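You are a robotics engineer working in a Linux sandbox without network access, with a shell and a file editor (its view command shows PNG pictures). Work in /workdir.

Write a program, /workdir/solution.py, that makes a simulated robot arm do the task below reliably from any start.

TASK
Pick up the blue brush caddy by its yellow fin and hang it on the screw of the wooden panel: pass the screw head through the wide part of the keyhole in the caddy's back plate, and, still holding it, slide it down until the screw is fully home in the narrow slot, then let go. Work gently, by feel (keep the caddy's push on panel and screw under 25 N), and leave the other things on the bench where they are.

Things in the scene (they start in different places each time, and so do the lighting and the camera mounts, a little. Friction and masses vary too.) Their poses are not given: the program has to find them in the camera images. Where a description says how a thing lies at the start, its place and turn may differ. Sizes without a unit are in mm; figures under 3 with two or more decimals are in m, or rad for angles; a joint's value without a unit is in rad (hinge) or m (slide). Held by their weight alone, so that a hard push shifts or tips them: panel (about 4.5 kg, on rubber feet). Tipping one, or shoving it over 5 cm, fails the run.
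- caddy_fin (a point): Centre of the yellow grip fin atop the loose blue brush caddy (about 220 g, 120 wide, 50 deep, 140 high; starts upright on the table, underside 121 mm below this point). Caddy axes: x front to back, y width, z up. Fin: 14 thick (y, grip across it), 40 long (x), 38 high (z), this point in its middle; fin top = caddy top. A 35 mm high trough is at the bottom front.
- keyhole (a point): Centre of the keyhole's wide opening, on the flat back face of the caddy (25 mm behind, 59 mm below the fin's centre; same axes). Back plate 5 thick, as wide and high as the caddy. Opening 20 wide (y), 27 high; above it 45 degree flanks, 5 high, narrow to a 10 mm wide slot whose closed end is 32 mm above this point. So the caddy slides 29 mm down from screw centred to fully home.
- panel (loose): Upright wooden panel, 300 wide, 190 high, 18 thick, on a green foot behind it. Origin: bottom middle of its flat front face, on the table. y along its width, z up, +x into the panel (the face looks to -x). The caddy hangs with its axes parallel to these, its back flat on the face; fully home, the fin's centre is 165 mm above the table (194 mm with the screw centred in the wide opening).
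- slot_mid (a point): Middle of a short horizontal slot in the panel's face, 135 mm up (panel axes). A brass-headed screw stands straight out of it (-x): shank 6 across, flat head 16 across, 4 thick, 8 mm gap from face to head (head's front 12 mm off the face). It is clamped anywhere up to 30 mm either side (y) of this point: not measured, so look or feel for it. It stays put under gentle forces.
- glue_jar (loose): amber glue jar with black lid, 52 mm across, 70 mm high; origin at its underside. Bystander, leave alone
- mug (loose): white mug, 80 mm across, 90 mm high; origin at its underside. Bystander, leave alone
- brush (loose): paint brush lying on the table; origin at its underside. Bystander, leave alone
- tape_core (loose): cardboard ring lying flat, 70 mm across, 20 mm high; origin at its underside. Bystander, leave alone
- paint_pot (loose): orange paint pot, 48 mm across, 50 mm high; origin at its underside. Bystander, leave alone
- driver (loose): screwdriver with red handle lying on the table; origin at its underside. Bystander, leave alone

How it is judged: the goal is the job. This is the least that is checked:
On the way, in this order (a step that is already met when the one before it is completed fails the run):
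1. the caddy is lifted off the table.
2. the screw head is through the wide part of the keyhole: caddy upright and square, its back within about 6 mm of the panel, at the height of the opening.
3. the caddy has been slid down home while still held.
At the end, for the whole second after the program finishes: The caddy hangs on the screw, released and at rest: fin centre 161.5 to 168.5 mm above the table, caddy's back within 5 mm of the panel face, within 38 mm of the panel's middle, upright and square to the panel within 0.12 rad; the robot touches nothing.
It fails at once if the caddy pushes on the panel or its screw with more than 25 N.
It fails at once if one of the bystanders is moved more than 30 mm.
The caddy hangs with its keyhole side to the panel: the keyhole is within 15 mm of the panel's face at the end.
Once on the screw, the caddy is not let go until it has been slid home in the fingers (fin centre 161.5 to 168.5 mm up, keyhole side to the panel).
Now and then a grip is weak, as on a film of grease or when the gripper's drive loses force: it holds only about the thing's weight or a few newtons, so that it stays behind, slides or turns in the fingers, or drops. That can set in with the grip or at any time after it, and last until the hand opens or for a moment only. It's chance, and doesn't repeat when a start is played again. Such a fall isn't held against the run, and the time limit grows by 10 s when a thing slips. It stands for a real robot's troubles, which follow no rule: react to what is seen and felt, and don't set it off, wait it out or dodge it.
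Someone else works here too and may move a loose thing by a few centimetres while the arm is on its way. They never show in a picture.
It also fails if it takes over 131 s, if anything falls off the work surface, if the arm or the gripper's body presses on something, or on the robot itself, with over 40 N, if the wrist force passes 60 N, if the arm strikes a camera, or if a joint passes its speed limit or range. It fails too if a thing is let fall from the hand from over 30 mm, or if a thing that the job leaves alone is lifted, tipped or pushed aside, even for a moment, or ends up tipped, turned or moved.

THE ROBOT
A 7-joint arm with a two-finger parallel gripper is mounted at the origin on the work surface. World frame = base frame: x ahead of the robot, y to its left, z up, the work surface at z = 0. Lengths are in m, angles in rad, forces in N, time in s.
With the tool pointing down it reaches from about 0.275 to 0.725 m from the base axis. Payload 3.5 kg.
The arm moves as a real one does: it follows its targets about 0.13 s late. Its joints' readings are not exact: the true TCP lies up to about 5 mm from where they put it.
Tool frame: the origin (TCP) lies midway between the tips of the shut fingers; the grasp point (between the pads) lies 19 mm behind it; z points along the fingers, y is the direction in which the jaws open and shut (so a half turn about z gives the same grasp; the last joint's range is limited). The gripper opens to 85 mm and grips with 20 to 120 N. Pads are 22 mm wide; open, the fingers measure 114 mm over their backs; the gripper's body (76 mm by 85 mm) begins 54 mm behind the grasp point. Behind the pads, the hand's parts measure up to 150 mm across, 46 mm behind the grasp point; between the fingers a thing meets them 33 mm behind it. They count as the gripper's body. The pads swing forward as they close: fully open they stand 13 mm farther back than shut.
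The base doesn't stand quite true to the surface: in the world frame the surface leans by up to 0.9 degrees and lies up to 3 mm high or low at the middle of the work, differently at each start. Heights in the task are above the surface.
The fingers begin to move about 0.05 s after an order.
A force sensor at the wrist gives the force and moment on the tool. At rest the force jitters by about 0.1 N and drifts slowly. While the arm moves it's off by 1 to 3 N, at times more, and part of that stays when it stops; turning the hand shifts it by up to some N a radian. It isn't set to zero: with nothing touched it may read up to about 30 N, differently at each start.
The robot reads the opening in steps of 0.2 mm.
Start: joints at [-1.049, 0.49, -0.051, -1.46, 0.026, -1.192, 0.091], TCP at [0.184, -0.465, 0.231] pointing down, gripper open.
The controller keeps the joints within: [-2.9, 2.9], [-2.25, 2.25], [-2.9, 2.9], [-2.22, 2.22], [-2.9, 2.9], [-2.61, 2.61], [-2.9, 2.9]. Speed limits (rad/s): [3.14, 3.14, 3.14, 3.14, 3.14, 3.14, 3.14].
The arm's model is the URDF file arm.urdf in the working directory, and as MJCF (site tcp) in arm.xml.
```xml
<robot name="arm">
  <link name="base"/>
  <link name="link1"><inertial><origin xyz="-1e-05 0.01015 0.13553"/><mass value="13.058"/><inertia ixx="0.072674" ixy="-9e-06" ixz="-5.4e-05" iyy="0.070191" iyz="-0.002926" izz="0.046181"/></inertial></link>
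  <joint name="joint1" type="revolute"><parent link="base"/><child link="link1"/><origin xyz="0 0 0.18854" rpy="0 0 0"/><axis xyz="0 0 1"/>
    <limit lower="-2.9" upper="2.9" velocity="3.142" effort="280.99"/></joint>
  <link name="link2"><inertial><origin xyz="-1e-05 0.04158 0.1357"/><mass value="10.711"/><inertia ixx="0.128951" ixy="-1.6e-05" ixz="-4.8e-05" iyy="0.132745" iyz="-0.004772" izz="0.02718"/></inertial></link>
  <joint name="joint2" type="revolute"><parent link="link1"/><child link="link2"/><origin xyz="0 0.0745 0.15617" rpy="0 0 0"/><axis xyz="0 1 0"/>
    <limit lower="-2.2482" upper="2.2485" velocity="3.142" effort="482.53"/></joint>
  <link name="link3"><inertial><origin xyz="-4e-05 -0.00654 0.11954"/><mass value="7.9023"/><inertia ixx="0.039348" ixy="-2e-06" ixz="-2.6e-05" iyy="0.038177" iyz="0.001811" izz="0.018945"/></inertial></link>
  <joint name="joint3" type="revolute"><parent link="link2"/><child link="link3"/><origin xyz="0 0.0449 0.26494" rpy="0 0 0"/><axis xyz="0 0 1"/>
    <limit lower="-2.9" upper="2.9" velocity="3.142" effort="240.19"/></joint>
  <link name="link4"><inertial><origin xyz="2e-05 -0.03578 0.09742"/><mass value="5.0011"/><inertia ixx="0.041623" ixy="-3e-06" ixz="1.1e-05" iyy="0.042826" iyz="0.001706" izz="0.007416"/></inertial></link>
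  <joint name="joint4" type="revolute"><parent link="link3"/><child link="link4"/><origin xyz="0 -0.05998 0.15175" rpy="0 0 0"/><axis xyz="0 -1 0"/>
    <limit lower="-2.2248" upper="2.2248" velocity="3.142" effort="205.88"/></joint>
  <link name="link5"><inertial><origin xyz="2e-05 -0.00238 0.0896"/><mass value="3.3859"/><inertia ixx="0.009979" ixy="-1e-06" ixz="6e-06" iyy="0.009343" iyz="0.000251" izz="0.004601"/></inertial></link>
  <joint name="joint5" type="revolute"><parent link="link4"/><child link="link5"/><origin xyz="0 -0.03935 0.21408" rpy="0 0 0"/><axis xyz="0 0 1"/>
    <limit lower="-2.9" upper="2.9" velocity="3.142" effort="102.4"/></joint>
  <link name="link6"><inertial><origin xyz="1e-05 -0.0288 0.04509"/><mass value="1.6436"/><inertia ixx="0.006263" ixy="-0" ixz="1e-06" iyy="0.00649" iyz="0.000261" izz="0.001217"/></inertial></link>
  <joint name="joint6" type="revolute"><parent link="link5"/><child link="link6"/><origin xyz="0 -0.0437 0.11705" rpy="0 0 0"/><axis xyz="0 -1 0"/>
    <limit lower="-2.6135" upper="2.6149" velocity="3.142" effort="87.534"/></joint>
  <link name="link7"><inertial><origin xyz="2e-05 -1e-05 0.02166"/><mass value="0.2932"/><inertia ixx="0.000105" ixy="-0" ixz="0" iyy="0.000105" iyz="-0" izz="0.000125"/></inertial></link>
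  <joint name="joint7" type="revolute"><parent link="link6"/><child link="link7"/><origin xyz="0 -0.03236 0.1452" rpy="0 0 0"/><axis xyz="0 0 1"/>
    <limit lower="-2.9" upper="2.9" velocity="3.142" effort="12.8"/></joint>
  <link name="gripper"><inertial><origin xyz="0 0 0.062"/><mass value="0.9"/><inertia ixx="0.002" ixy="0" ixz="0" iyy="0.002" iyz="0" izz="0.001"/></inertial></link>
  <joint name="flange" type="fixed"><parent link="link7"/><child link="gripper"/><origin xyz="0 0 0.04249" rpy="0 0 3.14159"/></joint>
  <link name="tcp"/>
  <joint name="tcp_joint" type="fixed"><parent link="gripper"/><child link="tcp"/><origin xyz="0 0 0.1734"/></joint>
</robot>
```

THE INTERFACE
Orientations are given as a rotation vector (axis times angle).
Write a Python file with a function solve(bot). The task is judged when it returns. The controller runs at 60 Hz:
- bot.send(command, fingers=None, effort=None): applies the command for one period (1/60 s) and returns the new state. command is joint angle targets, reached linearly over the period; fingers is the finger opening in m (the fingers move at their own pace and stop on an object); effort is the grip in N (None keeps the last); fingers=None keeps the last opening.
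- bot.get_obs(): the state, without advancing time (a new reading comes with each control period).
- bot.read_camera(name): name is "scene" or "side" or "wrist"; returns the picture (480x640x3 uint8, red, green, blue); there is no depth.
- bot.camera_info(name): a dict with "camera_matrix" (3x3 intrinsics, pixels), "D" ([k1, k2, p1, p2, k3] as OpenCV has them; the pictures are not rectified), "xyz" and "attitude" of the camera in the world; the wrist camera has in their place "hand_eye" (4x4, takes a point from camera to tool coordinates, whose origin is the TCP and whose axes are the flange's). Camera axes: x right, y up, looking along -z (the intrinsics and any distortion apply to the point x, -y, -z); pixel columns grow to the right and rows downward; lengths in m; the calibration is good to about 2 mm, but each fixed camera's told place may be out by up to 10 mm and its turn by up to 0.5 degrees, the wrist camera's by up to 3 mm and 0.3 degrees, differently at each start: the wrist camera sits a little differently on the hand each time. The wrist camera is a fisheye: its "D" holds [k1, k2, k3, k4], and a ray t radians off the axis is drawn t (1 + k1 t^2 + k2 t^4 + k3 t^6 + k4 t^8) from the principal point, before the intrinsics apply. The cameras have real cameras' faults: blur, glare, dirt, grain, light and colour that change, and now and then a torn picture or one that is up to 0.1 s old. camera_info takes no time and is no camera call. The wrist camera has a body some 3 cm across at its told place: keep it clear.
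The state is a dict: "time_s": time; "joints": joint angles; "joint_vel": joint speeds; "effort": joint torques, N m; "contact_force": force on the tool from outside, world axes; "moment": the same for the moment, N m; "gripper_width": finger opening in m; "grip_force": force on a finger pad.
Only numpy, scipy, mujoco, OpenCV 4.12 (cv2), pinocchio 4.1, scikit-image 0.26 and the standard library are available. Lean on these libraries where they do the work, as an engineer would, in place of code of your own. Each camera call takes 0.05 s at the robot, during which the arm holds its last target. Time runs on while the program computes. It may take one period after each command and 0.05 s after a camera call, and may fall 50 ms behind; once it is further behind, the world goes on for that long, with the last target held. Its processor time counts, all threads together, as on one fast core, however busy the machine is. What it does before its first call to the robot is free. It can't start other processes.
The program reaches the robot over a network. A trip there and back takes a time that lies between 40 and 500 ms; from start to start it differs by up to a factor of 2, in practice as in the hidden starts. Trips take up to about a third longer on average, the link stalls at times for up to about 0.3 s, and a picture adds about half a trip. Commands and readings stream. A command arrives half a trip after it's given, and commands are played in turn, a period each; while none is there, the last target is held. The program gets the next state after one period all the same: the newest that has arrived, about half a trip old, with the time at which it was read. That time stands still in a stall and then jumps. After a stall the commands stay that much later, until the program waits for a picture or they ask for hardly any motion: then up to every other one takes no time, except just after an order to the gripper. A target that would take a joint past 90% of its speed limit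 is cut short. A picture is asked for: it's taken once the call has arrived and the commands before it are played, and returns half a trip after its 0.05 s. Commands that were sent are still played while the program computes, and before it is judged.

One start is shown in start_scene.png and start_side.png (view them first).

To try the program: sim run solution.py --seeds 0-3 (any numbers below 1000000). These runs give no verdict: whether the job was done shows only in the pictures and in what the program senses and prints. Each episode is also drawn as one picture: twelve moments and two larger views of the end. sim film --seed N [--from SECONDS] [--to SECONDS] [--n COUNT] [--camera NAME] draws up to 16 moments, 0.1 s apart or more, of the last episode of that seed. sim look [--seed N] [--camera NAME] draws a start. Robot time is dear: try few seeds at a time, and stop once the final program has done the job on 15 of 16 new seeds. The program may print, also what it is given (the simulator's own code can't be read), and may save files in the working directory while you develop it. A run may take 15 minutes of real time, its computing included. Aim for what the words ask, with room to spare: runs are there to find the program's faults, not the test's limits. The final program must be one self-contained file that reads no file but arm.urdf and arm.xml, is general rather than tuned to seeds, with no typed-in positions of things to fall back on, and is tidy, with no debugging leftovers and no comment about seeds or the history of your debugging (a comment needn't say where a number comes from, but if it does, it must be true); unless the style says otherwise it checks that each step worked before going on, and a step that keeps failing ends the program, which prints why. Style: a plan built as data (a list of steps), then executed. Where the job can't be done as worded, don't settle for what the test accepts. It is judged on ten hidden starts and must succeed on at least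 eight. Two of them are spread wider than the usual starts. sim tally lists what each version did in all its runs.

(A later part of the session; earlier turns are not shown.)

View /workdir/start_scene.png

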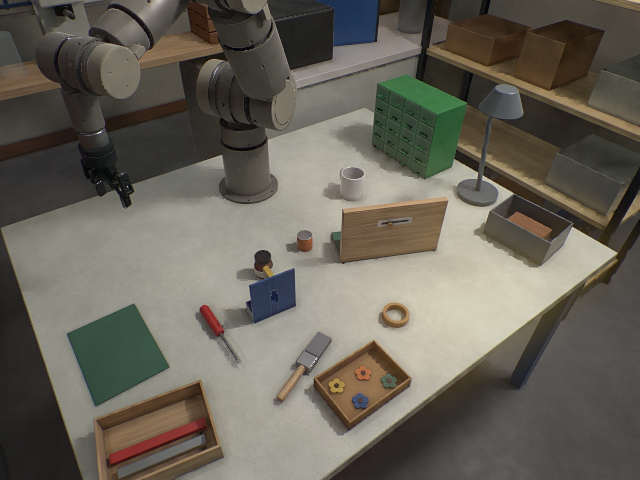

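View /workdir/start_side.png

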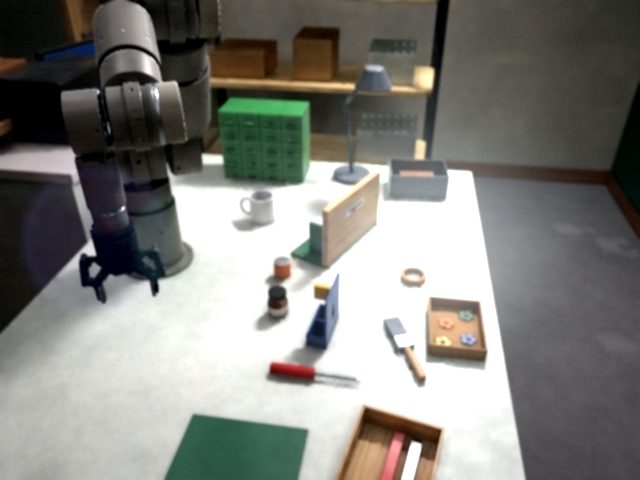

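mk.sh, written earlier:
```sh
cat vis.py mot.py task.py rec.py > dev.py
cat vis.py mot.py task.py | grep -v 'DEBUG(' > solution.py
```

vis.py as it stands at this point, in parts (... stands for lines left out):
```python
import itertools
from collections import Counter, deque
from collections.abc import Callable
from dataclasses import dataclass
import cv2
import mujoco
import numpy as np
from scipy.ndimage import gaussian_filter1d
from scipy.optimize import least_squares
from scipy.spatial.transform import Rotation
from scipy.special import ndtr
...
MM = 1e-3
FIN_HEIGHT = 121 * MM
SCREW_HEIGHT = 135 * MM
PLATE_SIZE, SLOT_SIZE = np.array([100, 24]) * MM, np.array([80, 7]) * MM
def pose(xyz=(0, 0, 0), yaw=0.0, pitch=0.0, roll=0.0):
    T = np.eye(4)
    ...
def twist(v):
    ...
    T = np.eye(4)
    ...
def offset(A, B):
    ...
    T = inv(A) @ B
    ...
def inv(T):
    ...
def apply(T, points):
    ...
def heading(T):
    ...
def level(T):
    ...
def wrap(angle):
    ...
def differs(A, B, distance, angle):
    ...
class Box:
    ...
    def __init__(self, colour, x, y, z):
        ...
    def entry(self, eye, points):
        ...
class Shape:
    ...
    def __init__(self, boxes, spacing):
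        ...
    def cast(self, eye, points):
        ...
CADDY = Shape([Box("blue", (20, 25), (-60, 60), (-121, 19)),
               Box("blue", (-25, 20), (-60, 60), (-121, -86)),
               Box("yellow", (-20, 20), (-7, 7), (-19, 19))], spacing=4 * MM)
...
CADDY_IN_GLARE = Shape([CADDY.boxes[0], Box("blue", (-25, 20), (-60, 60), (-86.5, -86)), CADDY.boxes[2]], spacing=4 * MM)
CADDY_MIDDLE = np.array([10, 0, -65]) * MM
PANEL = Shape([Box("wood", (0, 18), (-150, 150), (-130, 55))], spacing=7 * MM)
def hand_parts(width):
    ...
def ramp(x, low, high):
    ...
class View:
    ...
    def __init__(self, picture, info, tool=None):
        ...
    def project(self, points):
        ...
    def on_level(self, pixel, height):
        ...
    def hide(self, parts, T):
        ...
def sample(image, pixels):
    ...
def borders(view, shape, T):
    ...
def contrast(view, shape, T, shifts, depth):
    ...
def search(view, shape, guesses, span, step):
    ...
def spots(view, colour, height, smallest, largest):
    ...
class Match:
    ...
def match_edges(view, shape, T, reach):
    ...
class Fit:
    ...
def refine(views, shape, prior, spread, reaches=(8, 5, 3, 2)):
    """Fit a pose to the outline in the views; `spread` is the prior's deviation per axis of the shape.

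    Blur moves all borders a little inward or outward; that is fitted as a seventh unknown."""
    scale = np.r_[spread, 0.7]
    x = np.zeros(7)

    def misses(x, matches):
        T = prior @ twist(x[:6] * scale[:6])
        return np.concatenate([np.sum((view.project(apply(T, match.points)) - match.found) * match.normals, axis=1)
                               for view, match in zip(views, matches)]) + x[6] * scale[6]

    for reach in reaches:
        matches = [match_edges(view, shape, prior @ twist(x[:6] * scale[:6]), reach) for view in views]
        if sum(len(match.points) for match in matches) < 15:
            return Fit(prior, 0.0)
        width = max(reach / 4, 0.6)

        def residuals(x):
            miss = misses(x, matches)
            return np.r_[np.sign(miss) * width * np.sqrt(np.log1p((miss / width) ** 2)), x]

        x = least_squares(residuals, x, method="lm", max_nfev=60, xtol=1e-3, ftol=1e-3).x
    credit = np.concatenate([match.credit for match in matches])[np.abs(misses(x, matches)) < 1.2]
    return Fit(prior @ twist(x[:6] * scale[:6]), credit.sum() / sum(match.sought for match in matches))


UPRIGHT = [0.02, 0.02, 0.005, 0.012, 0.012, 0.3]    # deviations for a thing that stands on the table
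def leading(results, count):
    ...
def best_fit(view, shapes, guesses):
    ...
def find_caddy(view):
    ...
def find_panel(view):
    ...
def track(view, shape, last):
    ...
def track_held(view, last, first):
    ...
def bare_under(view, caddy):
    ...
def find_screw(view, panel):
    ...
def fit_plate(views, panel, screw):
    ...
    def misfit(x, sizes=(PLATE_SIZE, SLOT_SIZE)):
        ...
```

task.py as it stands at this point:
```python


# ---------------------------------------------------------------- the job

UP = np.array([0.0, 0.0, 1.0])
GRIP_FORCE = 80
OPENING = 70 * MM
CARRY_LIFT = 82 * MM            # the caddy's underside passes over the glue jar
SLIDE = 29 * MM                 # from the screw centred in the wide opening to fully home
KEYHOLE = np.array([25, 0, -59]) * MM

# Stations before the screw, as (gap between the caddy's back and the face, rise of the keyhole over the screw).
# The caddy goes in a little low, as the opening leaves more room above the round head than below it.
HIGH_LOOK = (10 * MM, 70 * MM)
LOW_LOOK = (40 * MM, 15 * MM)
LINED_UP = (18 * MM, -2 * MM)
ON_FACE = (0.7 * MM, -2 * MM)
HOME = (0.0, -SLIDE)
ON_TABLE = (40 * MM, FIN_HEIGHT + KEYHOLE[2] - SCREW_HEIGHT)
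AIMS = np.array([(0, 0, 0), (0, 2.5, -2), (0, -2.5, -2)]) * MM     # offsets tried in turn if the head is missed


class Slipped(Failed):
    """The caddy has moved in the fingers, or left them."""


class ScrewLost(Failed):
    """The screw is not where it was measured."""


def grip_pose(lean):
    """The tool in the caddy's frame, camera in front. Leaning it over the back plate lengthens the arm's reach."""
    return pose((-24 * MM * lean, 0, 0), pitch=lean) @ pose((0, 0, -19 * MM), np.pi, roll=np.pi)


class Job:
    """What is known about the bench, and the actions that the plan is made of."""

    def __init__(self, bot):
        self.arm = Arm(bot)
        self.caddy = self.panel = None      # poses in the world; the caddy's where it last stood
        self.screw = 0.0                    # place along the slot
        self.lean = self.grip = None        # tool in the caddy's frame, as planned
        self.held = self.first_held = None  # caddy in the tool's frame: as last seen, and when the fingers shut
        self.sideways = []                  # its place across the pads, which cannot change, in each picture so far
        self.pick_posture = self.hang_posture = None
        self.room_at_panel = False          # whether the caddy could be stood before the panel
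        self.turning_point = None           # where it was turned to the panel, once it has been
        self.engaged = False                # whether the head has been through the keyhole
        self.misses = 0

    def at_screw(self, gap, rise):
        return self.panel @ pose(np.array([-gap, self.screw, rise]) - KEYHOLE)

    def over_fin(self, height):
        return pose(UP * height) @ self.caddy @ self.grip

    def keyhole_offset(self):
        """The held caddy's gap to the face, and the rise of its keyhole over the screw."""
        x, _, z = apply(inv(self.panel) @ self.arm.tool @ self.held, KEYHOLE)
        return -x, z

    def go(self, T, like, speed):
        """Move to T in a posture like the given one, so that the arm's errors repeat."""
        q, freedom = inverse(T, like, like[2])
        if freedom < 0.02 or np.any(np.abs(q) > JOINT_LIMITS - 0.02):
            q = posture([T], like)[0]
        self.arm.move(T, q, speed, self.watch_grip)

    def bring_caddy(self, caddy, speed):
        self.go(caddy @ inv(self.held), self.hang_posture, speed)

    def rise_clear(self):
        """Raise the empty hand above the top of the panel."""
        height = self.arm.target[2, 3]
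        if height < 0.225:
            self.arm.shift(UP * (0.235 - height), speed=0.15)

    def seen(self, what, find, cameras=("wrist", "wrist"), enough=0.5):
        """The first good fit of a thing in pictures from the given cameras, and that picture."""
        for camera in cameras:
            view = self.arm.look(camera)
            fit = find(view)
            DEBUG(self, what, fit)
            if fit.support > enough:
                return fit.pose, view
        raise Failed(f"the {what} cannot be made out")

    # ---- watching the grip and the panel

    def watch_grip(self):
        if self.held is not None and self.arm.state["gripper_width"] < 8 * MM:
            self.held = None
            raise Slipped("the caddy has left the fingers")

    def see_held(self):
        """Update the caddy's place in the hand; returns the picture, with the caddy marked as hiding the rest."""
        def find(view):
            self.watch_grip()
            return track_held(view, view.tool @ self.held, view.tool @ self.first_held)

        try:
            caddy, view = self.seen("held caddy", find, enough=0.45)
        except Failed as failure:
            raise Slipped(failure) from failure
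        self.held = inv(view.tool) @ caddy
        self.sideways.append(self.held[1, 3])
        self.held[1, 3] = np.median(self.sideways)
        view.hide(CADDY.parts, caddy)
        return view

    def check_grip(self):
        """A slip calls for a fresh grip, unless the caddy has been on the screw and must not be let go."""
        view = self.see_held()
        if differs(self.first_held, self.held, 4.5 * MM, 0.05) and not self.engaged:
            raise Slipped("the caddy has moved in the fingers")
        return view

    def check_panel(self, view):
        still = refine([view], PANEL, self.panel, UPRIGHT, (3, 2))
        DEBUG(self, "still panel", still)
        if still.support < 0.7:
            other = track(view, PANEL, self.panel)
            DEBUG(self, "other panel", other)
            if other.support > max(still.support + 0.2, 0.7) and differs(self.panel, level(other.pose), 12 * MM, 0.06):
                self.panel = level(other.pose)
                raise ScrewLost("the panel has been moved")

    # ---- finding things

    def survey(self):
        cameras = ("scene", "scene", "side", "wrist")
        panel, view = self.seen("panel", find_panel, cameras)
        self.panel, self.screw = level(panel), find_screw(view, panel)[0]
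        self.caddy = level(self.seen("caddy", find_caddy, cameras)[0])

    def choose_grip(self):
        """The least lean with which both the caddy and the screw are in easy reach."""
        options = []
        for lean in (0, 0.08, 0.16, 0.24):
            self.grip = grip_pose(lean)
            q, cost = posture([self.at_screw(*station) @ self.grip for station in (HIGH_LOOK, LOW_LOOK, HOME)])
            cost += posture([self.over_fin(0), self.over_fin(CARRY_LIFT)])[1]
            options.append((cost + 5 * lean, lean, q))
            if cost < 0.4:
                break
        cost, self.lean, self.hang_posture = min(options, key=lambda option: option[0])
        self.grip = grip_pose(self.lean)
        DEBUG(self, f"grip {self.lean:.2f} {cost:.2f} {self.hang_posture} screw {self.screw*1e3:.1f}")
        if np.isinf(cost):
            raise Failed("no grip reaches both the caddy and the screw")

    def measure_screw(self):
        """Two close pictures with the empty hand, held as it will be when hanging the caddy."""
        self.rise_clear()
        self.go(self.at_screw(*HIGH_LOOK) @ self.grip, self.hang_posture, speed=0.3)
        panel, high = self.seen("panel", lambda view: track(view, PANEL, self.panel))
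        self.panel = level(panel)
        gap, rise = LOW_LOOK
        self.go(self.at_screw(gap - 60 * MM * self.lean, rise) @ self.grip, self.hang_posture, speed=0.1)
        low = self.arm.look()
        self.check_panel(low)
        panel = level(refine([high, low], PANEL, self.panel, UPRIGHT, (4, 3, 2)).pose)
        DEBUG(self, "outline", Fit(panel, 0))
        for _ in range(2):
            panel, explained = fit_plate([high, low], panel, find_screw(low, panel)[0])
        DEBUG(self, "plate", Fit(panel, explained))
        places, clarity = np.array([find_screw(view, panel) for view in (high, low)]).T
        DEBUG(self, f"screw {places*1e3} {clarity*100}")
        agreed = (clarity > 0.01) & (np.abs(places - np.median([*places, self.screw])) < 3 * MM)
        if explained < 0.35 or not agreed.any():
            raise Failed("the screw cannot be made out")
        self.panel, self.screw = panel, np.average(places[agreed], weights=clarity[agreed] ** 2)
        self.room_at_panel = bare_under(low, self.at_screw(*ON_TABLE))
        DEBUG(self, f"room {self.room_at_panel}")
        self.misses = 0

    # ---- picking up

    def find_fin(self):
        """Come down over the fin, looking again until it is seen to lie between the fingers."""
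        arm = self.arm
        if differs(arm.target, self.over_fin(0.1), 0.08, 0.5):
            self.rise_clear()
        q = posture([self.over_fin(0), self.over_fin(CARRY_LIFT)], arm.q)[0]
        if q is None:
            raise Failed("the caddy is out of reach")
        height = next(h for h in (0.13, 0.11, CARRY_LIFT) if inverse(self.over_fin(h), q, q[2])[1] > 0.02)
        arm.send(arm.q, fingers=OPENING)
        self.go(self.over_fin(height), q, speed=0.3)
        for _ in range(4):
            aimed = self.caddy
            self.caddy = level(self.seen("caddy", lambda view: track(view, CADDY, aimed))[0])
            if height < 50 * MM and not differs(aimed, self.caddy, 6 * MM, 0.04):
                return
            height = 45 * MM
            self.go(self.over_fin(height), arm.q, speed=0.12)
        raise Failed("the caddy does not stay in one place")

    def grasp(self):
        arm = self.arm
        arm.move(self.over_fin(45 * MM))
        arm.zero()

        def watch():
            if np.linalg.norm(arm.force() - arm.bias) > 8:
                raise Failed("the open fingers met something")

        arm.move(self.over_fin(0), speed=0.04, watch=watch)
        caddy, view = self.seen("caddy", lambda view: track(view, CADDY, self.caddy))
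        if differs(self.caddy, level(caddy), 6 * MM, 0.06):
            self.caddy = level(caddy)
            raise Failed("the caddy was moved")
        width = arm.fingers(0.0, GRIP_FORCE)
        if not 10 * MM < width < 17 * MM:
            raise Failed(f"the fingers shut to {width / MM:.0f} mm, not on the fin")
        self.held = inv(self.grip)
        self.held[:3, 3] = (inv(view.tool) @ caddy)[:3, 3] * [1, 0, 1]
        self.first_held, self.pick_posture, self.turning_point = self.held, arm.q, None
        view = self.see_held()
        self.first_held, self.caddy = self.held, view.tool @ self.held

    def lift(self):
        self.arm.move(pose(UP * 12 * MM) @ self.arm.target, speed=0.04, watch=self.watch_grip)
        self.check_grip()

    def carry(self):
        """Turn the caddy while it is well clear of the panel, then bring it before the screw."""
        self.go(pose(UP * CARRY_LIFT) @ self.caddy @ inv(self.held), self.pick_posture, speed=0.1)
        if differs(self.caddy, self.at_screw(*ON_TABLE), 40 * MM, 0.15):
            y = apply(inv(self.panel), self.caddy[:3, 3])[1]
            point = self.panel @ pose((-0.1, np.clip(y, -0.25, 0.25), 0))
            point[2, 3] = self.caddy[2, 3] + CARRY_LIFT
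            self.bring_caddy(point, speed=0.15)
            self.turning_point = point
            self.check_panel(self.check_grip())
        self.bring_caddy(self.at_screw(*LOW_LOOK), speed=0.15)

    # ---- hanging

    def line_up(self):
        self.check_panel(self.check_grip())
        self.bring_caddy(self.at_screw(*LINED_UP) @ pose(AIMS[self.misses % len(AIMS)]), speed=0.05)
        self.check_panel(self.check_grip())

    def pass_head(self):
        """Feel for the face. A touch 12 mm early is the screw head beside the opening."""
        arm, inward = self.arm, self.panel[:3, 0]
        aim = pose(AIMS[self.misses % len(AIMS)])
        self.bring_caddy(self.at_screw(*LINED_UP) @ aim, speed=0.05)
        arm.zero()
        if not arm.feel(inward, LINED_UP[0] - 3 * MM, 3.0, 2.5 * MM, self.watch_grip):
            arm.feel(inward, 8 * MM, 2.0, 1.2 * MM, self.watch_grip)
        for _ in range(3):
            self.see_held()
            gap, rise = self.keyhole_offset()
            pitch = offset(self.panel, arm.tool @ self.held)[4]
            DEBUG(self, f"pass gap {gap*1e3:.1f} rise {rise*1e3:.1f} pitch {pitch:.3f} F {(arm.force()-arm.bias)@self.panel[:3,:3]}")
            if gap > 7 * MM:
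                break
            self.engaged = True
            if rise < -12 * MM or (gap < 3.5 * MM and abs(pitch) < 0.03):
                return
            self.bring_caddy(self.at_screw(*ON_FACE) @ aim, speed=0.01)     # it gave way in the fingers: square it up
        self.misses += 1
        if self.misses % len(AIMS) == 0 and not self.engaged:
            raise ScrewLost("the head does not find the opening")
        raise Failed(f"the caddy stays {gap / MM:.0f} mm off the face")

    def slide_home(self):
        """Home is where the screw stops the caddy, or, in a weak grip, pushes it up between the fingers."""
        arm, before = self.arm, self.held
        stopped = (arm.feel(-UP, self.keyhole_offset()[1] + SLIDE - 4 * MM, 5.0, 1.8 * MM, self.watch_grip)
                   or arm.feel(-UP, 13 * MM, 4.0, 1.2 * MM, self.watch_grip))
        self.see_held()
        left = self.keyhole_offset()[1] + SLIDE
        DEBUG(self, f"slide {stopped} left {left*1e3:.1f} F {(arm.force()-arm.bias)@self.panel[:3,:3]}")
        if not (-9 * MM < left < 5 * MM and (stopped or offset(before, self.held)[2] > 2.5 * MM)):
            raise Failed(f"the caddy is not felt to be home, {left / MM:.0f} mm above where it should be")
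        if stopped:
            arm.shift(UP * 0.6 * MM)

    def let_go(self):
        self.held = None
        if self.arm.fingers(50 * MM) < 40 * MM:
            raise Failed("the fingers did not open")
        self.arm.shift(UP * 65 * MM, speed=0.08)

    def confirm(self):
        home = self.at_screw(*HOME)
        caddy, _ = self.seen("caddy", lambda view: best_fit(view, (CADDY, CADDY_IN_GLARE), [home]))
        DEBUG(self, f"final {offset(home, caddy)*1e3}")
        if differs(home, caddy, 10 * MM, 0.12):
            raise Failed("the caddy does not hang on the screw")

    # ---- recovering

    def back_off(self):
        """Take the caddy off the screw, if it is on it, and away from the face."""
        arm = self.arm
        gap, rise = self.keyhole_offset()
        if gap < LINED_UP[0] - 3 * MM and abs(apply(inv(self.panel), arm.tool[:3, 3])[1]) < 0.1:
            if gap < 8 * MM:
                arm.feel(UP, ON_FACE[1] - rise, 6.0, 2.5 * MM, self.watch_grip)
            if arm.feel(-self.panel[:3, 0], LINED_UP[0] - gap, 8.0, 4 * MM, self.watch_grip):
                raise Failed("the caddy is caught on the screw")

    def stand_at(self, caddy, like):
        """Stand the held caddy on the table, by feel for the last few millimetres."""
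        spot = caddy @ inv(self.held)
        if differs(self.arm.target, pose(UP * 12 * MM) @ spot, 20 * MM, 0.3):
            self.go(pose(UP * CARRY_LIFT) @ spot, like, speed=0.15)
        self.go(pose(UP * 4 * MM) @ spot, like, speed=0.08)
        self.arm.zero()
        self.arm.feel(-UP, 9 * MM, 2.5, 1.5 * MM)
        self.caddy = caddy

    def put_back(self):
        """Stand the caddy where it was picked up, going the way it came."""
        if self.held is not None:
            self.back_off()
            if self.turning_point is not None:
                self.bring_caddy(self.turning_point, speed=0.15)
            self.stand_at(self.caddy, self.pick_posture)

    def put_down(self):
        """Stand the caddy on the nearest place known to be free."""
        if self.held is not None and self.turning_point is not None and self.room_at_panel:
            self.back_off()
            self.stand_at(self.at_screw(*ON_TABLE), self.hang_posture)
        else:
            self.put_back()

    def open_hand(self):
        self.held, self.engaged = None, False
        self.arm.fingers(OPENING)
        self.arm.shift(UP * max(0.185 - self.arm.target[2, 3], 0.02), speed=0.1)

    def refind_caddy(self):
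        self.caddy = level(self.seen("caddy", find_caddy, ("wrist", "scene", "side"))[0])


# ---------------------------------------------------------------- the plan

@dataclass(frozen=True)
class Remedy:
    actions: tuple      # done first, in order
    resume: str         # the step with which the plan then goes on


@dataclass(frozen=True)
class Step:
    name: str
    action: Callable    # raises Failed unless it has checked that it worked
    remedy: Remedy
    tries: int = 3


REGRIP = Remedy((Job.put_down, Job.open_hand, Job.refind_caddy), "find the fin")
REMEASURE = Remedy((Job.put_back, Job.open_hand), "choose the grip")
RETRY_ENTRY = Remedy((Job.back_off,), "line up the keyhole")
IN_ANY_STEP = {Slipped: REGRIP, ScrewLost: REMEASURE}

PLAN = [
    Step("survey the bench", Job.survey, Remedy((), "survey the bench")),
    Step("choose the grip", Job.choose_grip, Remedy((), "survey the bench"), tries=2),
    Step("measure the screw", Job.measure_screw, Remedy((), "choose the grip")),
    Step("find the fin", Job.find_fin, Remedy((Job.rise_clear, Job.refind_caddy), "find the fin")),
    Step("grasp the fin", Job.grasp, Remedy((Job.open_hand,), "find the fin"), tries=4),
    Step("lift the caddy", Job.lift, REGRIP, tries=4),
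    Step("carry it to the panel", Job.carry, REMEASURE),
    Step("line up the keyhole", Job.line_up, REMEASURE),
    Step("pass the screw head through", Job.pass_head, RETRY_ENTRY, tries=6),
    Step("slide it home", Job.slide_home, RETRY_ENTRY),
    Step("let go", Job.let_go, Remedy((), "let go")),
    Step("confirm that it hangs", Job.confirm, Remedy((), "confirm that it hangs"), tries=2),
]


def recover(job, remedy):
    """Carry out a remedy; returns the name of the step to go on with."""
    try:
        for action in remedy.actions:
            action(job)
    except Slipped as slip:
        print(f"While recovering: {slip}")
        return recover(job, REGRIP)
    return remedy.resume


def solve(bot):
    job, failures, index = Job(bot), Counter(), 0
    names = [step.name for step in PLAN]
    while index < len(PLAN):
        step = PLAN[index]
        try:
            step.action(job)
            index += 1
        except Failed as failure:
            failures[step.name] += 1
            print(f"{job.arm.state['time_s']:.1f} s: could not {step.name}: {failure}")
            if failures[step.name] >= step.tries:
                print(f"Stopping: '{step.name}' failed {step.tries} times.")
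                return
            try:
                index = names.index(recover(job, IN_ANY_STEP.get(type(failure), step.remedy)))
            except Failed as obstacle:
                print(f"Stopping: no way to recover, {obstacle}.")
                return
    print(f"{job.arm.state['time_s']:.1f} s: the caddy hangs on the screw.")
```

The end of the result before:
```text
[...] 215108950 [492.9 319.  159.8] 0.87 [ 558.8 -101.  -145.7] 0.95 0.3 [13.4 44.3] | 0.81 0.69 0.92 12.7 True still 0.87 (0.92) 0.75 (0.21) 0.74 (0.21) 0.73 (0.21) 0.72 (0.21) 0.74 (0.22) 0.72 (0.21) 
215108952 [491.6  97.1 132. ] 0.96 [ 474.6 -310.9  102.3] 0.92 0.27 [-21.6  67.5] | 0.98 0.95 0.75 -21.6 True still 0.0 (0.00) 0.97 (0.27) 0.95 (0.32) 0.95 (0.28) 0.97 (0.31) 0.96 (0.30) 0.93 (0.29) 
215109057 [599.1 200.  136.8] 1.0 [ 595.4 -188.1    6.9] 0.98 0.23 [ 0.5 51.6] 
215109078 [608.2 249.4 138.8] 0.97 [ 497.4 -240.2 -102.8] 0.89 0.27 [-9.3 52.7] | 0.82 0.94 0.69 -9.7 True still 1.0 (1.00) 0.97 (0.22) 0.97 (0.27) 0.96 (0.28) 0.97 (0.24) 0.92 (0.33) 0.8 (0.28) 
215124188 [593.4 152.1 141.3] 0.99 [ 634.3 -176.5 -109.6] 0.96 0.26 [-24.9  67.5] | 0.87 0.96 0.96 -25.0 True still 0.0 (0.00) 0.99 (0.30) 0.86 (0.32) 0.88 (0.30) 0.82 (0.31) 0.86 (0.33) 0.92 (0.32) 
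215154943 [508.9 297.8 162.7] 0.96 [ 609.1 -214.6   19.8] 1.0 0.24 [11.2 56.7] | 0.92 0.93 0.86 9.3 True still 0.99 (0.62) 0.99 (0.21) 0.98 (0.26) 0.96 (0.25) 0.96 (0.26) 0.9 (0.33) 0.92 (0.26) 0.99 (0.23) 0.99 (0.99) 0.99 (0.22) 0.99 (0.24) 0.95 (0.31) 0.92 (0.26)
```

```bash
cd /workdir; python - <<'E'
def rep(s,a,b,n=1):
    assert s.count(a)>=1,a
    return s.replace(a,b)
s=open('vis.py').read()
s=rep(s,"credit.sum() / sum(match.sought for match in matches))","credit.sum() / max(sum(match.sought for match in matches), 50))")
open('vis.py','w').write(s)
s=open('task.py').read()
s=rep(s,'''class ScrewLost''','''class SlidOut(Failed):
    """The caddy has left the fingers while it was on the screw."""


class ScrewLost''')
s=rep(s,'''            raise Slipped("the caddy has left the fingers")''','''            raise (SlidOut if self.engaged else Slipped)("the caddy has left the fingers")''')
a=s.index("        def find(view):\n            self.watch_grip()"); b=s.index("        view.hide(CADDY.parts, caddy)")
s=s[:a]+'''        for _ in range(2):
            view = self.arm.look()
            self.watch_grip()
            fit = track_held(view, view.tool @ self.held, view.tool @ self.first_held)
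            DEBUG(self, "held caddy", fit)
            if fit.support > 0.45:
                self.held = inv(view.tool) @ fit.pose
                self.sideways.append(self.held[1, 3])
                self.held[1, 3] = np.median(self.sideways)
                break
        else:
            if not self.engaged:
                raise Slipped("the caddy is not seen where it was held")
'''+s[b:].replace("view.hide(CADDY.parts, caddy)","view.hide(CADDY.parts, view.tool @ self.held)")
s=rep(s,'''        self.caddy = level(self.seen("caddy", find_caddy, ("wrist", "scene", "side"))[0])
''','''        caddy, _ = self.seen("upright caddy", find_caddy, ("wrist", "scene", "side"))
        if abs(caddy[2, 3] - FIN_HEIGHT) > 18 * MM or caddy[2, 2] < 0.99:
            raise Failed("the caddy does not stand on the table")
        self.caddy = level(caddy)
''')
s=rep(s,"IN_ANY_STEP = {Slipped: REGRIP, ScrewLost: REMEASURE}",'IN_ANY_STEP = {Slipped: REGRIP, ScrewLost: REMEASURE, SlidOut: Remedy((), "let go")}')
s=rep(s,'''Remedy((), "confirm that it hangs"), tries=2),''','''START_OVER, tries=2),''')
s=rep(s,'''Remedy((Job.rise_clear, Job.refind_caddy), "find the fin")),''','''START_OVER),''')
s=rep(s,'''RETRY_ENTRY = ''','''START_OVER = Remedy((Job.rise_clear, Job.refind_caddy), "find the fin")
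RETRY_ENTRY = ''')
s=rep(s,'''    except Slipped as slip:
        print(f"While recovering: {slip}")
        return recover(job, REGRIP)''','''    except (Slipped, SlidOut) as slip:
        print(f"While recovering: {slip}")
        return recover(job, IN_ANY_STEP[type(slip)])''')
s=rep(s,"self.held, self.engaged = None, False","self.held = None")
s=rep(s,"self.first_held, self.pick_posture, self.turning_point = self.held, arm.q, None","self.first_held, self.pick_posture = self.held, arm.q\n        self.turning_point, self.engaged = None, False")
open('task.py','w').write(s)
E
sh mk.sh; mv d/r_* old/; time sim run dev.py --seeds 9,10,15-20 > o2.txt; grep -v "held caddy\|still panel\|drawn" o2.txt
```

```text
seed 9: ran (83.51 s, 0.93 s of it while the program computed)
  peaks (forces smoothed over 0.04 s; joint_speed as a share of its limit): {'wrist_N': 9.3, 'joint_speed': 0.53}; upsets: ['caddy was moved 22 mm at 13.5 s']
  printed:
    d/r_215523986_43990.pkl
       0.0 panel [492.9 319.  133.1   0.8   0.6 159.8] 0.87 0
       0.0 caddy [ 558.8 -101.   121.2    0.3   -0.  -145.7] 0.96 0
       0.0 grip 0.00 0.00 [ 0.6  0.7  0.  -1.  -0.  -1.4  1. ] screw 13.4
       5.9 panel [501.8 308.  135.9   0.5  -1.  158.2] 0.79 0
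       8.3 outline [501.7 307.9 135.5   0.    0.  158.2] 0 0
       8.3 plate [501.9 307.3 134.4   0.    0.  157.7] 0.91 0
       8.3 screw [12.4 12.7] [3.3 5.8]
       8.3 room True
       12.4 caddy [ 562.8 -110.9  117.1    0.4   -0.2 -145.9] 1.0 0
       14.9 caddy [ 543.1 -121.9  120.3    0.3   -0.  -146. ] 0.93 0
       17.0 caddy [ 544.1 -121.4  120.9    0.3   -0.1 -146. ] 0.91 0
       21.1 caddy [ 543.7 -121.5  120.4    0.2   -0.2 -146. ] 0.91 0
       41.5 pass gap -0.4 rise -1.6 pitch 0.004 F [-6.1 -0.8 -0.9]
       68.8 slide False left 12.8 F [-5.4 -0.   0.9]
    68.8 s: could not slide it home: the caddy is not felt to be home, 13 mm above where it should be
    Stopping: no way to recover, the caddy is caught on the screw.
seed 10: ran (60.61 s, 1.01 s of it while the program computed)
  peaks (forces smoothed over 0.04 s; joint_speed as a share of its limit): {'wrist_N': 10.83, 'joint_speed': 0.54}
  printed:
    d/r_215523964_28816.pkl
       0.0 panel [599.1 200.  131.9   0.    0.6 136.8] 1.0 0
       0.0 caddy [ 595.4 -188.1  121.4    0.3    0.4    7. ] 0.97 0
       0.0 grip 0.00 0.06 [ 0.4  0.9  0.  -0.8 -0.  -1.5  1.1] screw 0.5
       5.7 panel [596.3 185.9 131.4  -0.9   0.1 136.1] 0.79 0
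       8.0 outline [596.3 186.4 130.    0.    0.  136. ] 0 0
       8.0 plate [599.6 186.2 137.    0.    0.  136. ] 0.86 0
       8.0 screw [1.4 1.5] [4.2 6.9]
       8.0 room True
       12.0 caddy [ 591.6 -203.3  118.7    0.3    2.     7.4] 0.85 0
       14.4 caddy [ 591.8 -202.3  119.4    0.1    1.3    7.5] 0.83 0
       17.6 caddy [ 592.6 -202.2  117.3    0.2    1.2    7.1] 0.87 0
       38.3 pass gap 0.2 rise -1.5 pitch 0.002 F [-4.4 -0.7 -0.7]
       55.4 slide True left -1.4 F [-2.4  0.8 10.1]
       58.9 caddy [618.8 166.6 168.3  -0.4  -2.2 136.5] 0.92 0
       58.9 final [ -2.4  -0.6   1.3  -6.6 -37.8   8.3]
    58.9 s: the caddy hangs on the screw.
seed 15: ran (73.13 s, 2.5 s of it while the program computed)
  peaks (forces smoothed over 0.04 s; joint_speed as a share of its limit): {'wrist_N': 10.92, 'joint_speed': 0.59}
  printed:
    d/r_215523822_18935.pkl
       0.0 panel [486.6 272.7 130.9  -0.4   0.8 133.7] 0.96 0
       0.0 caddy [ 519.9 -174.7  119.9    0.3    0.6  -80.9] 0.95 0
       0.0 grip 0.00 0.00 [ 0.5  0.6  0.  -1.2 -0.  -1.3  1.4] screw 5.4
       5.3 panel [489.5 268.8 132.8  -0.6   0.1 133. ] 0.89 0
       7.4 outline [488.1 267.9 132.3   0.    0.  132.6] 0 0
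       7.4 plate [490.8 267.5 138.3   0.    0.  133.1] 0.72 0
       7.4 screw [5.1 5.1] [3.8 5.9]
       7.4 room True
       12.7 caddy [ 510.9 -179.4  121.2    0.3   -2.6  -81.4] 0.78 0
       15.1 caddy [ 511.4 -178.5  120.7    0.3   -0.6  -81.4] 0.66 0
       18.3 caddy [ 511.8 -177.8  120.9    0.4   -1.   -81.5] 0.8 0
    21.8 s: could not lift the caddy: the caddy has moved in the fingers
       28.7 upright caddy [ 507.6 -175.7  120.     0.2   -0.1  -81.3] 0.9 0
       30.8 caddy [ 507.3 -176.1  120.6    0.3   -1.3  -81.4] 0.77 0
       33.1 caddy [ 507.7 -175.5  120.6    0.4   -2.8  -80.9] 0.75 0
       36.9 caddy [ 508.6 -175.8  122.8    0.6   -2.7  -80.4] 0.64 0
       59.2 pass gap 0.5 rise -2.7 pitch 0.004 F [-3.9 -0.5 -0.5]
       68.3 slide True left -1.7 F [ 1.6  0.9 13. ]
       71.5 caddy [506.  245.1 167.6   0.   -1.1 133.2] 0.87 0
       71.5 final [ -1.8  -0.8  -0.7   0.3 -19.7   0.4]
    71.5 s: the caddy hangs on the screw.
seed 16: ran (51.1 s, 0.76 s of it while the program computed)
  peaks (forces smoothed over 0.04 s; joint_speed as a share of its limit): {'wrist_N': 9.08, 'joint_speed': 0.6}; upsets: ['caddy was moved 20 mm at 10.3 s']
  printed:
    d/r_215524181_48901.pkl
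       0.0 panel [629.3 256.  130.3   0.8   0.9 144.7] 0.97 0
       0.0 caddy [ 546.5 -157.5  119.4   -0.4   -0.2  -49.7] 0.95 0
       0.0 grip 0.00 0.22 [ 0.4  1.   0.3 -0.5 -0.2 -1.7  1.1] screw 8.7
       5.0 panel [622.5 246.5 134.6   0.1   0.3 142.9] 0.98 0
       6.8 outline [622.5 247.3 133.8   0.    0.  143.1] 0 0
       6.8 plate [624.3 246.2 138.9   0.    0.  143. ] 0.78 0
       6.8 screw [8.1 7.7] [3.8 5.9]
       6.8 room True
       12.3 caddy [ 561.  -176.2  124.9   -0.2   -0.8  -50.1] 0.91 0
       14.3 caddy [ 560.6 -174.8  127.5   -0.4   -0.6  -50.3] 0.86 0
       17.6 caddy [ 561.1 -174.9  127.3   -0.5   -0.5  -50.5] 0.87 0
       36.0 pass gap -0.5 rise -1.9 pitch 0.005 F [-4.4 -0.6 -0.9]
       46.4 slide True left -1.7 F [-6.7  0.6  6.7]
       49.5 caddy [638.6 226.4 167.7  -0.2   0.3 143.2] 0.91 0
       49.5 final [ 1.7 -0.5 -1.2 -3.3  4.4  3.6]
    49.5 s: the caddy hangs on the screw.
seed 17: ran (49.68 s, 0.92 s of it while the program computed)
  peaks (forces smoothed over 0.04 s; joint_speed as a share of its limit): {'wrist_N': 8.35, 'joint_speed': 0.53}
  printed:
    d/r_215574557_110721.pkl
       0.0 panel [705.8  74.3 136.8  -0.6  -1.1 145.1] 0.85 0
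       0.0 caddy [ 585.8 -179.6  120.5    0.2   -0.8   21.1] 1.0 0
       0.0 grip 0.24 1.45 [ 0.1  0.9  0.5 -0.7 -0.6 -1.5  1. ] screw -16.5
       5.2 panel [698.5  79.5 143.2  -0.1  -0.8 144. ] 0.96 0
       7.1 outline [698.9  79.8 143.7   0.    0.  144.1] 0 0
       7.1 plate [697.9  78.5 142.3   0.    0.  144.3] 0.9 0
       7.1 screw [-16.1 -16. ] [6.2 6.3]
       7.1 room False
       10.8 caddy [ 580.8 -185.2  119.1    0.3   -1.    20.4] 0.97 0
       12.8 caddy [ 580.4 -184.5  122.7    0.5   -1.1   20.2] 0.88 0
       16.4 caddy [ 580.5 -184.7  122.9    0.5   -0.8   20.4] 0.9 0
       35.2 pass gap -1.0 rise -2.1 pitch 0.003 F [-5.6 -0.1 -1.3]
       44.7 slide True left -2.0 F [-5.3  1.1  7.3]
       48.1 caddy [729.5  76.9 175.2   0.3  -1.4 144. ] 0.82 0
       48.1 final [ -1.6  -1.1   2.9   5.3 -25.   -5.4]
    48.1 s: the caddy hangs on the screw.
seed 18: ran (49.37 s, 0.94 s of it while the program computed)
  peaks (forces smoothed over 0.04 s; joint_speed as a share of its limit): {'wrist_N': 14.01, 'joint_speed': 0.53}; upsets: ['caddy was moved 35 mm at 11.5 s']
  printed:
    d/r_215581917_47252.pkl
       0.0 panel [498.8 175.2 128.3  -0.6   1.4 134.7] 1.0 0
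       0.0 caddy [ 481.8 -274.1  120.5    0.4   -0.2   12.8] 0.91 0
       0.0 grip 0.00 0.00 [ 0.4  0.5  0.  -1.4  0.  -1.2  1.2] screw 28.5
       4.9 panel [487.7 164.2 135.5  -0.7   0.3 133. ] 0.68 0
       7.0 outline [488.5 164.9 135.9   0.    0.  133. ] 0 0
       7.0 plate [491.8 165.8 140.1   0.    0.  133.7] 0.88 0
       7.0 screw [28.8 28.4] [3.7 5.3]
       7.0 room True
       10.7 caddy [ 470.2 -281.9  125.5   -0.2   -1.4   12.7] 0.87 0
       12.7 caddy [ 501.5 -264.9  124.5   -0.2   -0.4   12.3] 1.0 0
       14.6 caddy [ 501.3 -264.9  125.    -0.3   -0.2   12.6] 0.92 0
       18.0 caddy [ 501.9 -264.7  123.9   -0.2   -0.2   12.5] 0.96 0
       36.1 pass gap 0.4 rise -1.8 pitch 0.006 F [-4.3  0.  -0.1]
       44.5 slide True left -1.2 F [-4.2  1.7 11.4]
       47.8 caddy [490.  127.1 172.2   0.1  -0.5 134.2] 0.92 0
       47.8 final [-1.8 -0.6  2.1  1.6 -9.4  9.8]
    47.8 s: the caddy hangs on the screw.
seed 19: ran (48.0 s, 0.89 s of it while the program computed)
  peaks (forces smoothed over 0.04 s; joint_speed as a share of its limit): {'wrist_N': 10.74, 'joint_speed': 0.4}
  printed:
    d/r_215600916_36242.pkl
       0.0 panel [560.6 256.6 131.4  -0.    0.8 134.8] 0.99 0
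       0.0 caddy [474.2 -64.4 122.1  -0.4   0.2 134.9] 0.93 0
       0.0 grip 0.00 0.00 [ 0.5  0.8  0.  -0.8 -0.  -1.5  1.3] screw -10.4
       5.2 panel [577.9 246.9 132.7  -0.6   0.6 133.3] 0.88 0
       7.4 outline [578.1 246.6 133.8   0.    0.  133.2] 0 0
       7.4 plate [577.9 243.4 139.5   0.    0.  133.7] 0.77 0
       7.4 screw [-12.7 -12.8] [5.7 7.5]
       7.4 room True
       10.7 caddy [485.1 -68.2 119.1  -0.7   0.1 134.1] 0.98 0
       12.8 caddy [485.1 -67.9 120.8  -0.7   0.6 134.1] 0.99 0
       16.3 caddy [484.8 -67.5 120.1  -0.7   0.5 134. ] 0.95 0
       25.6 other panel [575.8 242.4 135.4  -0.4  -0.3 131.5] 0.93 78
       27.6 other panel [581.1 248.6 139.1  -0.4   0.1 134.3] 0.94 78
       34.4 pass gap -1.1 rise -2.5 pitch 0.007 F [-3.7 -0.3 -0.8]
       43.1 slide True left -2.8 F [-3.7  1.5  8.9]
       46.4 caddy [603.1 235.7 167.3  -0.1   0.6 133.2] 0.98 0
       46.4 final [ 2.  -0.1 -2.2 -1.8 10.6 -7.9]
    46.4 s: the caddy hangs on the screw.
seed 20: ran (51.98 s, 0.9 s of it while the program computed)
  peaks (forces smoothed over 0.04 s; joint_speed as a share of its limit): {'wrist_N': 12.42, 'joint_speed': 0.58}; upsets: ['caddy was moved 26 mm at 10.2 s']
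  printed:
    d/r_215603347_94417.pkl
       0.0 panel [465.1 196.4 130.3   0.8   1.4 150.4] 0.81 0
       0.0 caddy [ 527.3 -296.6  122.     0.3   -0.2 -100.9] 0.83 0
       0.0 grip 0.00 0.00 [ 0.5  0.5  0.  -1.3  0.  -1.3  1. ] screw -5.1
       5.1 panel [458.1 200.6 136.1   0.2  -0.1 149.3] 0.92 0
       7.2 outline [458.7 199.4 138.5   0.    0.  149.2] 0 0
       7.2 plate [457.3 200.1 134.2   0.    0.  149.2] 0.89 0
       7.2 screw [-5.1 -5.8] [3.2 7.6]
       7.2 room True
       11.8 caddy [ 498.9 -283.   123.5    0.6   -0.5 -100.2] 0.86 0
       14.2 caddy [ 500.6 -282.   126.7    0.1   -1.3 -100.7] 0.84 0
       17.7 caddy [ 501.  -281.7  126.9    0.2   -1.6 -101.2] 0.84 0
       37.0 pass gap 1.1 rise -1.9 pitch 0.005 F [-3.2 -0.4 -0.4]
       47.0 slide True left -0.4 F [-2.6  1.6 14.7]
       50.4 caddy [480.8 193.4 165.3   0.1   1.  149.4] 0.79 0
       50.4 final [ 1.4 -0.6  1.1  1.7 17.9  3.5]
    50.4 s: the caddy hangs on the screw.
8 run

real	2m13.228s
user	0m0.029s
sys	0m0.008s
```

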